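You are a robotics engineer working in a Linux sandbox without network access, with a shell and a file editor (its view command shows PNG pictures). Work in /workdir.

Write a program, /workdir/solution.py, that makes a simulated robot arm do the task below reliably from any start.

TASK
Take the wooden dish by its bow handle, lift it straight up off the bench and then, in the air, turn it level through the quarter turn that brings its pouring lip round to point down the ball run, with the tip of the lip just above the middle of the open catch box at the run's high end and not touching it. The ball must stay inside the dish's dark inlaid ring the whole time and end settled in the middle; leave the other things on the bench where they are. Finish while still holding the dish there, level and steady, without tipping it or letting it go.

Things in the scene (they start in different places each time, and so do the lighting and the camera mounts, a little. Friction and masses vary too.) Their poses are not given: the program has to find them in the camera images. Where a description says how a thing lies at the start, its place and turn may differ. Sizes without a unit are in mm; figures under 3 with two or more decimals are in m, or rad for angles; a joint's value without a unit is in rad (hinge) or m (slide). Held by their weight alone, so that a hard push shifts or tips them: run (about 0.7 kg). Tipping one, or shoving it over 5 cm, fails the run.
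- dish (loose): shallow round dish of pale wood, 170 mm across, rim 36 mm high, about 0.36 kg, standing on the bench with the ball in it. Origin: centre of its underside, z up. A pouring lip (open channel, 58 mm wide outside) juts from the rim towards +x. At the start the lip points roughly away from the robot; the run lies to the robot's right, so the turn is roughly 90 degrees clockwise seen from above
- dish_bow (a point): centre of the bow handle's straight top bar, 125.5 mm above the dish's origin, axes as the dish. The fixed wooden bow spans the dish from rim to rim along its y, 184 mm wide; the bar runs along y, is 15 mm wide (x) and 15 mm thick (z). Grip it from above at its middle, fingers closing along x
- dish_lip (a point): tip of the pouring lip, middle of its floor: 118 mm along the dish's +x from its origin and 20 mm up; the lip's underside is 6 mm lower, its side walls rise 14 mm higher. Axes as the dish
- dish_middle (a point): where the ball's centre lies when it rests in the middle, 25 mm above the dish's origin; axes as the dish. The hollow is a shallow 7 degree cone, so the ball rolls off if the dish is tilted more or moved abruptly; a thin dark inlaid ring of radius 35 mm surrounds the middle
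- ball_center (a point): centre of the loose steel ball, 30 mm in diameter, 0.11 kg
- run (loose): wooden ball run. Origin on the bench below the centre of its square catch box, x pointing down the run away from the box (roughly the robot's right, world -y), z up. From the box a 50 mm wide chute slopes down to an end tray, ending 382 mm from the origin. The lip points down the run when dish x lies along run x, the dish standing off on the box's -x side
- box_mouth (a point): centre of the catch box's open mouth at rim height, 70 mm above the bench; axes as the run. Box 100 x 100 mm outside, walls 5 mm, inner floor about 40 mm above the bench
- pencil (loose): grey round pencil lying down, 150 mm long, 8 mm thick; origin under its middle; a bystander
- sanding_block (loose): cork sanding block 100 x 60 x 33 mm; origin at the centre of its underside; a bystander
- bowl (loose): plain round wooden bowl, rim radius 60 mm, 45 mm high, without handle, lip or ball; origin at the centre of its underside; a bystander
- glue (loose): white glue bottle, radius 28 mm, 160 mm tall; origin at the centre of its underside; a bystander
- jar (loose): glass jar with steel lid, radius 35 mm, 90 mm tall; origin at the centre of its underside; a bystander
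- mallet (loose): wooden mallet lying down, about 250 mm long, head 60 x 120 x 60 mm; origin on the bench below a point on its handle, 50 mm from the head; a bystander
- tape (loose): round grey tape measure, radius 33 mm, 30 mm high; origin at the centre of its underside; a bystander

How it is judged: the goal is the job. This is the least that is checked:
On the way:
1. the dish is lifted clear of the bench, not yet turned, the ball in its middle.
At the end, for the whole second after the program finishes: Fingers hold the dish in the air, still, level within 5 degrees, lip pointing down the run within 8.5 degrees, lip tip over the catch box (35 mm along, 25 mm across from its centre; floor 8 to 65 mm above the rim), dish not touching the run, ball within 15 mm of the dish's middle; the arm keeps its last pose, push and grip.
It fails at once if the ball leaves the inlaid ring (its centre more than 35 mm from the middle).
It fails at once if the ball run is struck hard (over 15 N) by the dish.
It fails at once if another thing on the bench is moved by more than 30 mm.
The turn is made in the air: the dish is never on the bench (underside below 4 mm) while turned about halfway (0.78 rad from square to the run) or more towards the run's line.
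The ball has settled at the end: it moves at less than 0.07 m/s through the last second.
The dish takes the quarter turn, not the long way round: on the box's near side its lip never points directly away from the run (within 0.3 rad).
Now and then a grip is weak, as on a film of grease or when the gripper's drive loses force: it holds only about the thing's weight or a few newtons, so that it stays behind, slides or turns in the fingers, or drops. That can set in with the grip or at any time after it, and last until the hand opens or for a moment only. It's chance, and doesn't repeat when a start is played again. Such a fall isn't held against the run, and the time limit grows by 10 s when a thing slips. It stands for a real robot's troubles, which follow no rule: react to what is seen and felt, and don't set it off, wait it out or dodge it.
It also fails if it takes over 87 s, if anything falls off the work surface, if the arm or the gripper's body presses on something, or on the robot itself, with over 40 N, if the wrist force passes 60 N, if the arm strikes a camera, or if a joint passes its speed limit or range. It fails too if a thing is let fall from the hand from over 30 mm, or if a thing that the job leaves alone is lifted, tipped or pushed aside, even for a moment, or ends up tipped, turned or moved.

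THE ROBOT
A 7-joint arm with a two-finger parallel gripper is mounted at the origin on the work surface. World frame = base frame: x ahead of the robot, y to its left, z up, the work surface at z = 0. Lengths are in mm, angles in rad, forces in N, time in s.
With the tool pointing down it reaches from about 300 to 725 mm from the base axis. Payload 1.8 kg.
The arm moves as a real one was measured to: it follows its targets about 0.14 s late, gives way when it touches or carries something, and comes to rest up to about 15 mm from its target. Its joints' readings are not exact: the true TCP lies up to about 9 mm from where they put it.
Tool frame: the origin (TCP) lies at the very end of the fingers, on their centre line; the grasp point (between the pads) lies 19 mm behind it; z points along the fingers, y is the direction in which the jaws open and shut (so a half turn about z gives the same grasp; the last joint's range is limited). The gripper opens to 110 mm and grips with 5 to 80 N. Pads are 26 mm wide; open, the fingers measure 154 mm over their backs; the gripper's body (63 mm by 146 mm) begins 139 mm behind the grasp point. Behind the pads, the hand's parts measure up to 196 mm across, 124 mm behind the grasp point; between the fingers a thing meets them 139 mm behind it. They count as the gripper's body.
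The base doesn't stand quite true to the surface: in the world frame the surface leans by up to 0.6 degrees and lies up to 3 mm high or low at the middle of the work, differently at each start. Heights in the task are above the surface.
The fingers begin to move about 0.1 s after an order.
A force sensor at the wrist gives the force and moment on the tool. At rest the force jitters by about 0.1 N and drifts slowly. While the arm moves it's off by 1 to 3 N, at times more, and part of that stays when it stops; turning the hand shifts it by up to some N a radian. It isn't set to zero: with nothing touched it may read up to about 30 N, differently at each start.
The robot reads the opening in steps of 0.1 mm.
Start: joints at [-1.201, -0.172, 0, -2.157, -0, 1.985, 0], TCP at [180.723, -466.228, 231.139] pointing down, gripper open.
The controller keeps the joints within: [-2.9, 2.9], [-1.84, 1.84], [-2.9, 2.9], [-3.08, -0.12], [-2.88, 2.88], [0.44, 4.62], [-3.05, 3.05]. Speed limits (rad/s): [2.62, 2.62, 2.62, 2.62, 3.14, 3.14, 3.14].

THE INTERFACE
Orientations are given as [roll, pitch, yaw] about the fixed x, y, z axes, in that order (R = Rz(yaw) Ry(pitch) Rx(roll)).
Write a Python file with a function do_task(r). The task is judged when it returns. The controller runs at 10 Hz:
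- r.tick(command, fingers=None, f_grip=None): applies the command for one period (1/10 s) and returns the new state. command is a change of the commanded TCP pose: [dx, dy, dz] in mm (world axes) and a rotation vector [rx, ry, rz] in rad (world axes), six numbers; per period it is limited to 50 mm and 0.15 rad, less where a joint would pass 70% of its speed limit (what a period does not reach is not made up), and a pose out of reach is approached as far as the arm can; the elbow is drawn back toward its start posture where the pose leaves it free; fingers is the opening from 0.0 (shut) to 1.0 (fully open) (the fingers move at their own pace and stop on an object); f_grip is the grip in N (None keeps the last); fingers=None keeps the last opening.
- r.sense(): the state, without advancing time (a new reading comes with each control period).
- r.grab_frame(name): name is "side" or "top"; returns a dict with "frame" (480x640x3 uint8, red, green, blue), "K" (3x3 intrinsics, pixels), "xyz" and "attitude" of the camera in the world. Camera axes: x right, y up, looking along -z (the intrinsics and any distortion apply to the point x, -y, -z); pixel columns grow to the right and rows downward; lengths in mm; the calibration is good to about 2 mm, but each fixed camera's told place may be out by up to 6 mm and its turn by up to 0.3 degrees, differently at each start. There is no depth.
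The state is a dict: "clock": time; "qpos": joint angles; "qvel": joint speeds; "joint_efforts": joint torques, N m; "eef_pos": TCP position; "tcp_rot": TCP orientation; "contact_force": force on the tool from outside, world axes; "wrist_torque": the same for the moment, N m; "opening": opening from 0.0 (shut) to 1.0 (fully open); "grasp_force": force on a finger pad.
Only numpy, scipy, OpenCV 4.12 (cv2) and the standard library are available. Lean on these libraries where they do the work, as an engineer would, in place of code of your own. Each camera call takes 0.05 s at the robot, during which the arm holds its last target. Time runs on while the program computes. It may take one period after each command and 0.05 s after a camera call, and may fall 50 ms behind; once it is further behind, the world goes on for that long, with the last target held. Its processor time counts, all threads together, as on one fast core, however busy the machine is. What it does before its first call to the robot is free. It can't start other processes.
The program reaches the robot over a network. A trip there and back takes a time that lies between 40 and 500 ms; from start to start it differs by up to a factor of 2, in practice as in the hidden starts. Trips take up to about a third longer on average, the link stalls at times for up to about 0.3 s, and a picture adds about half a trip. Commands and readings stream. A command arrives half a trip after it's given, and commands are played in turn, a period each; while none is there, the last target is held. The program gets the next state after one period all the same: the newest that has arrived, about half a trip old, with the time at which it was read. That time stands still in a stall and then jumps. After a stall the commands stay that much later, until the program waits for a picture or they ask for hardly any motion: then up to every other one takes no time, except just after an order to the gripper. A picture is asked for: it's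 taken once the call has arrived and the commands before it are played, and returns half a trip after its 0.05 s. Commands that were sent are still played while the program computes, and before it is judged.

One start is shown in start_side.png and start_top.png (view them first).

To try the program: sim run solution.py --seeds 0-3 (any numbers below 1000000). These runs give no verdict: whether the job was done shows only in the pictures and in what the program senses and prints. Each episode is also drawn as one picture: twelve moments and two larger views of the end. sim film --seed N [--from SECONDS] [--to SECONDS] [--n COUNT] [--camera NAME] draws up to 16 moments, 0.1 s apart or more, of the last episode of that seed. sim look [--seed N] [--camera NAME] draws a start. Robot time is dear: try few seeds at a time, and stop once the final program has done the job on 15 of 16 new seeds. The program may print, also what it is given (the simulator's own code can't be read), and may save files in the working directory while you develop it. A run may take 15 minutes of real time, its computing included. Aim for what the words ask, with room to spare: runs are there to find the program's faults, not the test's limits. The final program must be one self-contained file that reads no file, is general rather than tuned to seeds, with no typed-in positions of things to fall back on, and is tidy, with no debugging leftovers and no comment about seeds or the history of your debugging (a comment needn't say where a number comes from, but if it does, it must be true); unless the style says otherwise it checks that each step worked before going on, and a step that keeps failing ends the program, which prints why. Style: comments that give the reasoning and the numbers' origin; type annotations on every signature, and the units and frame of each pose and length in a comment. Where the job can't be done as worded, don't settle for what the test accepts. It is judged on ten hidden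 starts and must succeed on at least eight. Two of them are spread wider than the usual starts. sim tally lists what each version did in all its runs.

View /workdir/start_side.png

View /workdir/start_top.png

```bash
cd /workdir; ls -la; sim --help; sim run --help; sim look --help; sim film --help; nproc; python3 -c "import cv2,scipy,numpy;print(cv2.__version__,scipy.__version__,numpy.__version__)"
```

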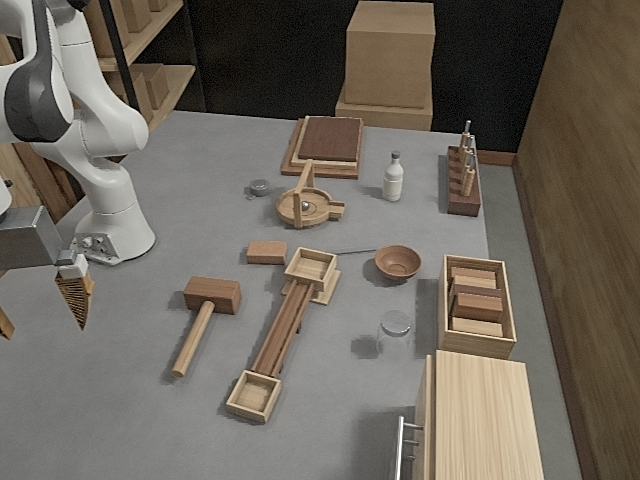

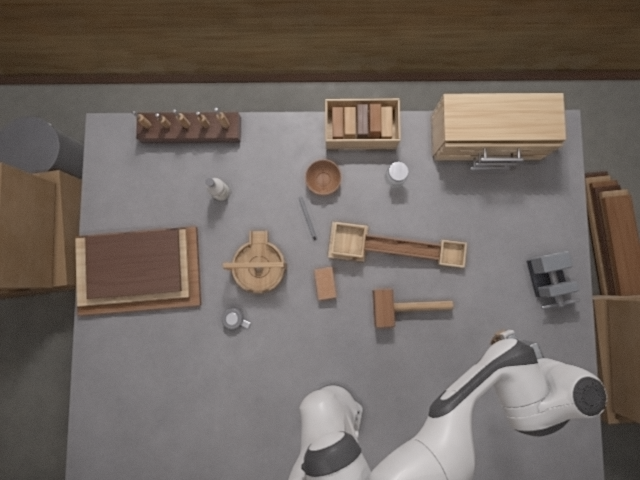

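```text
total 816
drwxr-xr-x  3 agent agent   4096 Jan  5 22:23 .
drwxr-xr-x 23 root  root    4096 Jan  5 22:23 ..
drwxr-xr-x  2 agent agent   4096 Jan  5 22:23 pics
-rw-r--r--  1 agent agent 457306 Jan  1  1970 start_side.png
-rw-r--r--  1 agent agent 362765 Jan  1  1970 start_top.png
usage: sim [-h] {run,look,film,tally} ...

positional arguments:
  {run,look,film,tally}

options:
  -h, --help            show this help message and exit
usage: sim run [-h] [--seeds SEEDS] [--film] program

positional arguments:
  program

options:
  -h, --help     show this help message and exit
  --seeds SEEDS
  --film
usage: sim look [-h] [--seed SEED] [--camera CAMERA]

options:
  -h, --help       show this help message and exit
  --seed SEED
  --camera CAMERA
usage: sim film [-h] [--seed SEED] [--from START] [--to STOP] [--n N]
                [--camera CAMERA]

options:
  -h, --help       show this help message and exit
  --seed SEED
  --from START
  --to STOP
  --n N
  --camera CAMERA
4
4.12.0 1.16.1 2.3.5
```

```bash
cd /workdir; mkdir -p data; cat > grab.py <<'E'
import numpy as np, pickle, os, time
def do_task(r):
    s=r.sense(); print(s)
    d={n:[r.grab_frame(n) for _ in range(2)] for n in('side','top')}
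    for n in d: print({k:v for k,v in d[n][0].items() if k!='frame'})
    print(r.sense()['clock'])
    tag='%.2f'%d['top'][0]['xyz'][0]
    print('tag',tag)
    pickle.dump(d,open(f'/workdir/data/s_{tag}.pkl','wb'))
E
sim run grab.py --seeds 0-3; ls data pics; sim look --seed 5; sim tally
```

```text
seed 0: ran (2.63 s)
  peaks (forces smoothed over 0.04 s; joint_speed as a share of its limit): {'wrist_N': 0.04, 'joint_speed': 0.0}
  printed:
    {'clock': 0.0, 'qpos': array([-1.20100446e+00, -1.72439509e-01,  2.19392345e-05, -2.15721484e+00,
            5.85088950e-09,  1.98513648e+00,  8.52891846e-06]), 'qvel': array([-0.00368971, -0.00168747, -0.00308541, -0.0003978 ,  0.00145971,
            0.00545799,  0.00073299]), 'joint_efforts': array([-5.30541345e-02, -2.67930693e+01, -2.07663139e-01,  2.51216402e+01,
            7.23093920e-01,  2.64877397e+00, -2.18357914e-02]), 'eef_pos': array([ 180.69497386, -466.131911  ,  231.26605086]), 'tcp_rot': array([ 3.14158890e+00, -3.61145511e-04, -1.20099137e+00]), 'contact_force': array([ 2.40748389,  4.57538373, -7.66046312]), 'wrist_torque': array([ 0.14511295, -0.01102926,  0.03765645]), 'grasp_force': 0.0, 'opening': 1.0004343891402716}
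    {'K': array([[456.57230907,   0.        , 320.95248843],
           [  0.        , 456.57230907, 243.59415634],
           [  0.        ,   0.        ,   1.        ]]), 'xyz': array([ 732.24431126, -857.24363942,  855.18891781]), 'attitude': array([0.85789363, 0.01025838, 0.19649036])}
    {'K': array([[459.49939589,   0.        , 325.91169519],
           [  0.        , 459.49939589, 236.83088272],
           [  0.        ,   0.        ,   1.        ]]), 'xyz': array([ 367.11777729,  -10.24898246, 1513.33483039]), 'attitude': array([ 0.13074912,  0.00511625, -1.55977664])}
    1.25
    tag 367.12
seed 1: ran (2.43 s)
  peaks (forces smoothed over 0.04 s; joint_speed as a share of its limit): {'wrist_N': 0.04, 'joint_speed': 0.0}
  printed:
    {'clock': 0.0, 'qpos': array([-1.20099910e+00, -1.72436490e-01,  1.02553796e-05, -2.15722085e+00,
            1.52301232e-06,  1.98514951e+00, -2.27889218e-06]), 'qvel': array([-3.20712498e-03,  9.48960934e-05,  4.11139723e-03,  3.43428386e-03,
            2.36146247e-03,  3.04895934e-03,  1.32916315e-03]), 'joint_efforts': array([ 2.13366349e-01, -2.68701964e+01,  1.04909337e-01,  2.51077564e+01,
            7.42641943e-01,  2.64175899e+00, -2.20866946e-02]), 'eef_pos': array([ 180.69330042, -466.1343441 ,  231.26284894]), 'tcp_rot': array([ 3.14159229e+00, -3.65147433e-04, -1.20098733e+00]), 'contact_force': array([ 0.66703927, -4.39877974, -1.9763505 ]), 'wrist_torque': array([ 0.01188626, -0.00680148,  0.00719821]), 'grasp_force': 0.0, 'opening': 1.0004343891402716}
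    {'K': array([[456.57230907,   0.        , 320.95248843],
           [  0.        , 456.57230907, 243.59415634],
           [  0.        ,   0.        ,   1.        ]]), 'xyz': array([ 755.63248661, -854.5685266 ,  851.84819943]), 'attitude': array([0.87185416, 0.01449591, 0.23378747])}
    {'K': array([[459.49939589,   0.        , 325.91169519],
           [  0.        , 459.49939589, 236.83088272],
           [  0.        ,   0.        ,   1.        ]]), 'xyz': array([ 378.57696528,   19.66764283, 1493.94007573]), 'attitude': array([ 0.12620648, -0.02100601, -1.55639079])}
    1.05
    tag 378.58
seed 2: ran (2.77 s)
  peaks (forces smoothed over 0.04 s; joint_speed as a share of its limit): {'wrist_N': 0.04, 'joint_speed': 0.0}
  printed:
    {'clock': 0.0, 'qpos': array([-1.20099196e+00, -1.72433993e-01,  2.18287468e-05, -2.15721518e+00,
           -4.55874290e-06,  1.98515522e+00,  1.34585686e-06]), 'qvel': array([ 0.00231958,  0.00115339,  0.00209567, -0.00282012,  0.00156356,
            0.00097255,  0.00037724]), 'joint_efforts': array([-1.16079856e-01, -2.67751977e+01, -2.85665188e-01,  2.51252355e+01,
            7.20538302e-01,  2.65084721e+00, -2.64195254e-02]), 'eef_pos': array([ 180.70165063, -466.13556574,  231.2647845 ]), 'tcp_rot': array([ 3.14158474e+00, -3.74031876e-04, -1.20096996e+00]), 'contact_force': array([-0.18046446, -1.64584344, -6.58383124]), 'wrist_torque': array([ 0.04137161, -0.09513275,  0.02169137]), 'grasp_force': 0.0, 'opening': 1.0004343891402716}
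    {'K': array([[456.57230907,   0.        , 320.95248843],
           [  0.        , 456.57230907, 243.59415634],
           [  0.        ,   0.        ,   1.        ]]), 'xyz': array([ 732.06079006, -850.0792186 ,  855.07865981]), 'attitude': array([ 0.87675193, -0.02448324,  0.22198714])}
    {'K': array([[459.49939589,   0.        , 325.91169519],
           [  0.        , 459.49939589, 236.83088272],
           [  0.        ,   0.        ,   1.        ]]), 'xyz': array([ 361.39795554,  -20.17061799, 1492.74968958]), 'attitude': array([ 0.13155555,  0.03184854, -1.5684035 ])}
    1.3583
    tag 361.40
seed 3: ran (2.47 s)
  peaks (forces smoothed over 0.04 s; joint_speed as a share of its limit): {'wrist_N': 0.05, 'joint_speed': 0.0}
  printed:
    {'clock': 0.0, 'qpos': array([-1.20099703e+00, -1.72439322e-01,  3.15200873e-05, -2.15721731e+00,
            8.77665300e-06,  1.98514518e+00,  2.99316340e-06]), 'qvel': array([ 0.0003581 ,  0.00198107, -0.00086261, -0.00202877, -0.00034365,
           -0.00202086,  0.00022008]), 'joint_efforts': array([-2.76026071e-01, -2.69696091e+01, -4.74552546e-01,  2.50763913e+01,
            7.07620944e-01,  2.63258154e+00, -2.01587659e-02]), 'eef_pos': array([ 180.70570608, -466.12985013,  231.26555663]), 'tcp_rot': array([-3.14159003e+00, -3.67193394e-04, -1.20097250e+00]), 'contact_force': array([2.17083522, 0.01998729, 0.2588173 ]), 'wrist_torque': array([-0.00349043, -0.03060149,  0.01386476]), 'grasp_force': 0.0, 'opening': 1.0004343891402716}
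    {'K': array([[456.57230907,   0.        , 320.95248843],
           [  0.        , 456.57230907, 243.59415634],
           [  0.        ,   0.        ,   1.        ]]), 'xyz': array([ 741.08865656, -844.40529749,  847.22650363]), 'attitude': array([ 0.86192373, -0.01974567,  0.23753737])}
    {'K': array([[459.49939589,   0.        , 325.91169519],
           [  0.        , 459.49939589, 236.83088272],
           [  0.        ,   0.        ,   1.        ]]), 'xyz': array([ 377.80164262,  -17.7136452 , 1522.63947216]), 'attitude': array([ 0.10785391,  0.00544819, -1.55586962])}
    1.0917
    tag 377.80
4 run
data:
s_361.40.pkl
s_367.12.pkl
s_377.80.pkl
s_378.58.pkl

pics:
picture: /workdir/pics/look_1.png
version 1, grab.py: 4 runs, on seeds 0-3; peak wrist force 0 N, highest fall 0 mm, largest shift of a thing to be left alone 0 mm
The program as it stands hasn't run.
```

```bash
cd /workdir; mv data/s_367.12.pkl data/s0.pkl; mv data/s_378.58.pkl data/s1.pkl; mv data/s_361.40.pkl data/s2.pkl; mv data/s_377.80.pkl data/s3.pkl
cat > util.py <<'E'
import numpy as np, pickle, cv2
from scipy.spatial.transform import Rotation as Ro
def load(s): return pickle.load(open(f'data/s{s}.pkl','rb'))
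def proj(c,P):
    R=Ro.from_euler('xyz',c['attitude']).as_matrix()
    q=(np.asarray(P,float)-c['xyz'])@R*[1,-1,-1]
    u=q@c['K'].T
    return u[...,:2]/u[...,2:]
def ray(c,uv):
    R=Ro.from_euler('xyz',c['attitude']).as_matrix()
    d=np.linalg.solve(c['K'],[uv[0],uv[1],1])*[1,-1,-1]
    return R@d
def back(c,uv,z):
    d=ray(c,uv); return c['xyz']+d*(z-c['xyz'][2])/d[2]
def save(n,im): cv2.imwrite(n,im[...,::-1] if im.ndim==3 else im)
E
python3 -c "
from util import *
save('a.png',np.vstack([np.hstack([load(s)[n][0]['frame'] for n in('side','top')]) for s in range(4)]))"
```

View /workdir/a.png

View /workdir/pics/look_1.png

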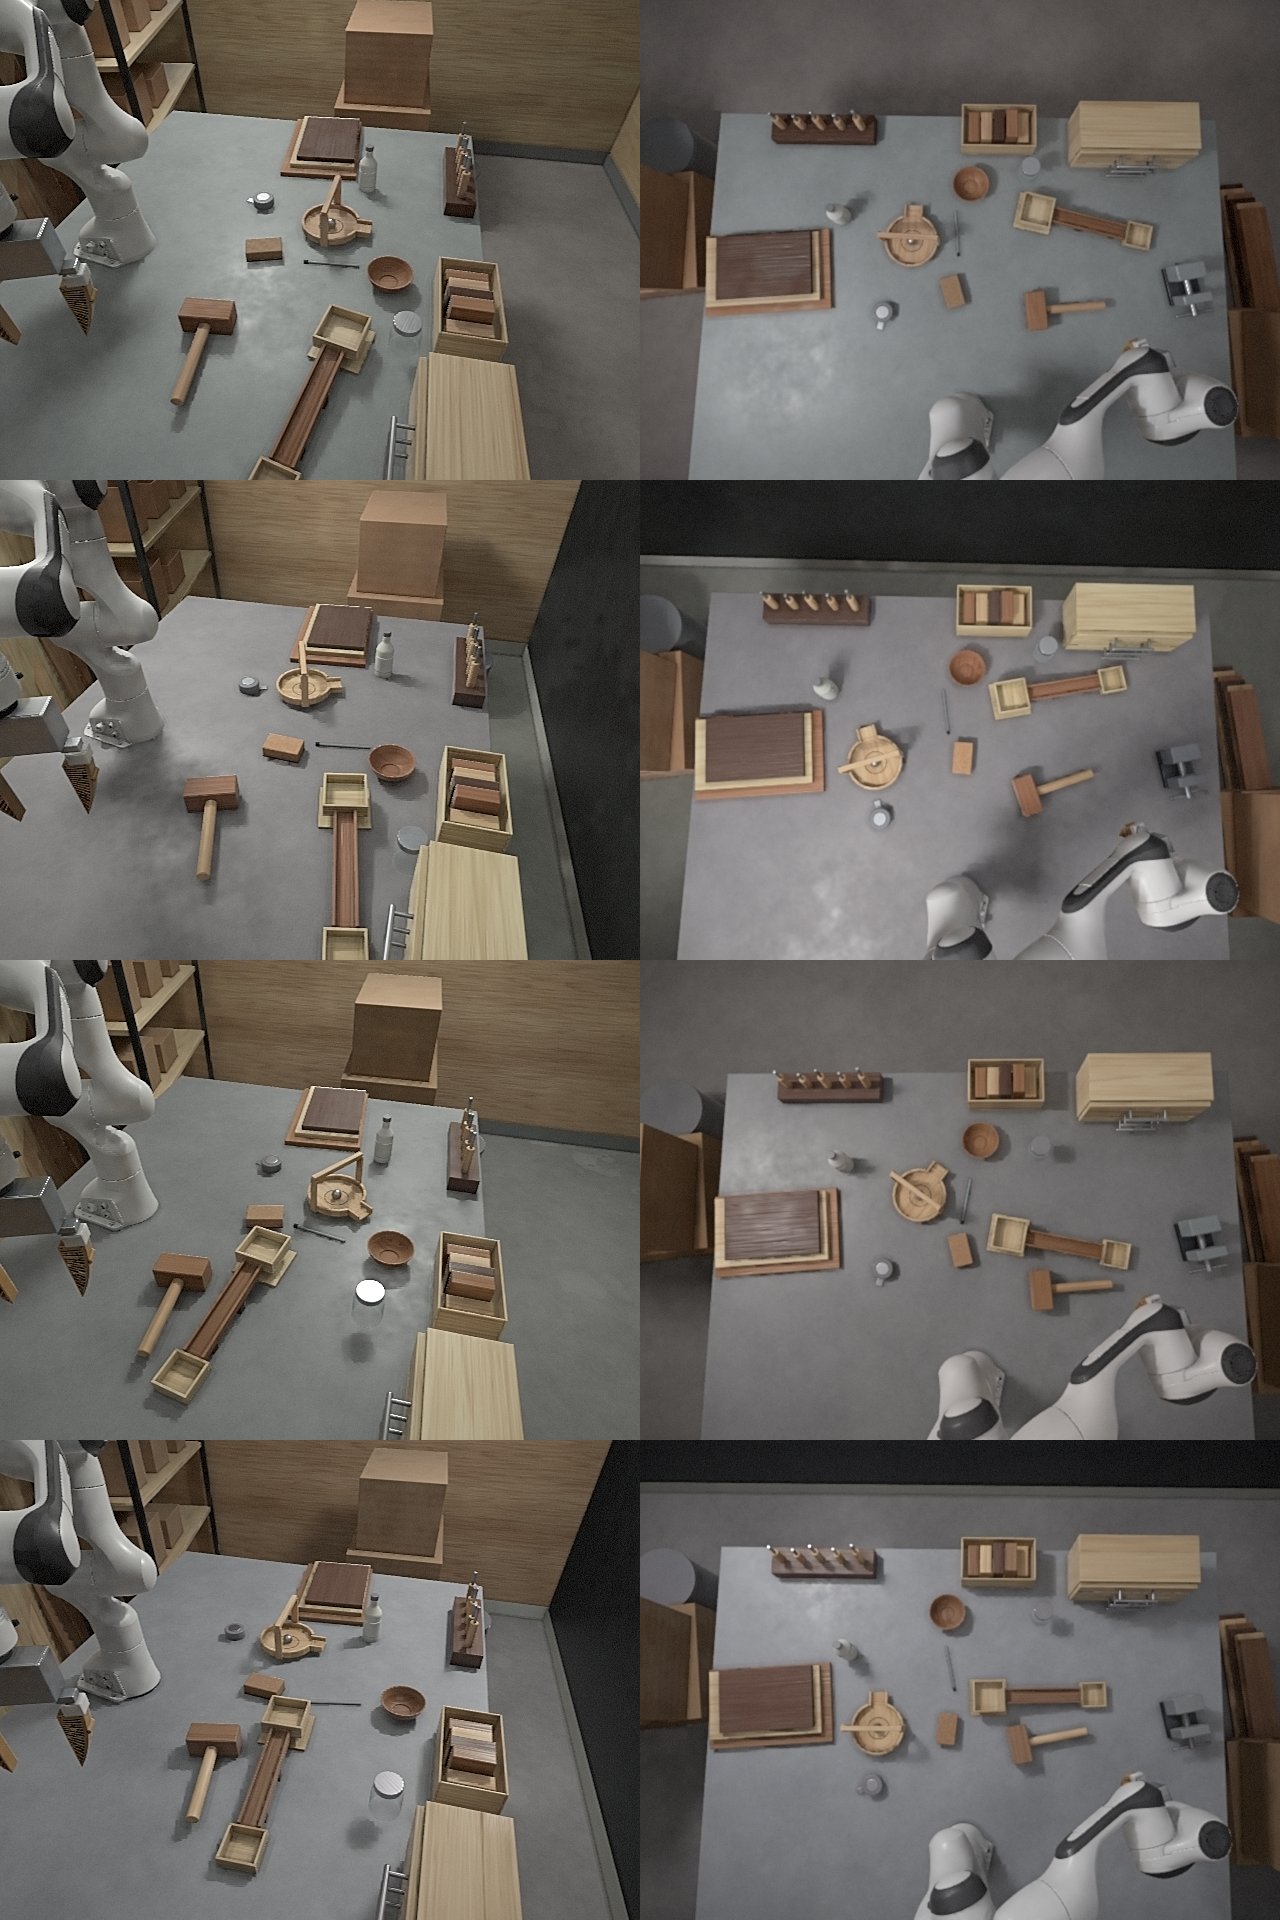

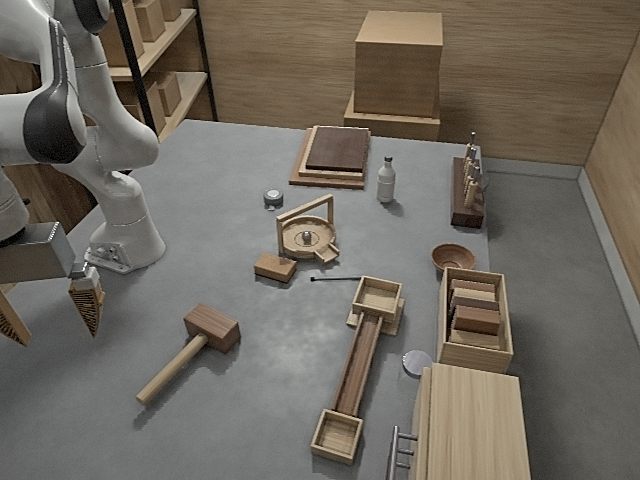

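```bash
cd /workdir; cat >> util.py <<'E'
def crop(im,c,h,k):
    x,y=int(c[0]),int(c[1]); im=cv2.copyMakeBorder(im,h,h,h,h,0)
    return cv2.resize(im[y:y+2*h,x:x+2*h],None,fx=k,fy=k,interpolation=cv2.INTER_CUBIC)
E
python3 -c "
from util import *
f=lambda s,n:load(s)[n][0]['frame']
save('a.png',np.vstack([np.hstack([crop(f(2,'side'),(338,228),45,8),crop(f(2,'top'),(280,232),45,8)]),np.hstack([crop(f(0,'side'),(335,215),45,8),crop(f(0,'top'),(272,236),45,8)])]))
save('b.png',np.vstack([np.hstack([crop(f(2,'side'),(225,355),95,4),crop(f(2,'top'),(420,280),95,4)]),np.hstack([crop(f(1,'side'),(345,380),95,4),crop(f(1,'top'),(420,210),95,4)])]))
"
```

View /workdir/a.png

View /workdir/b.png

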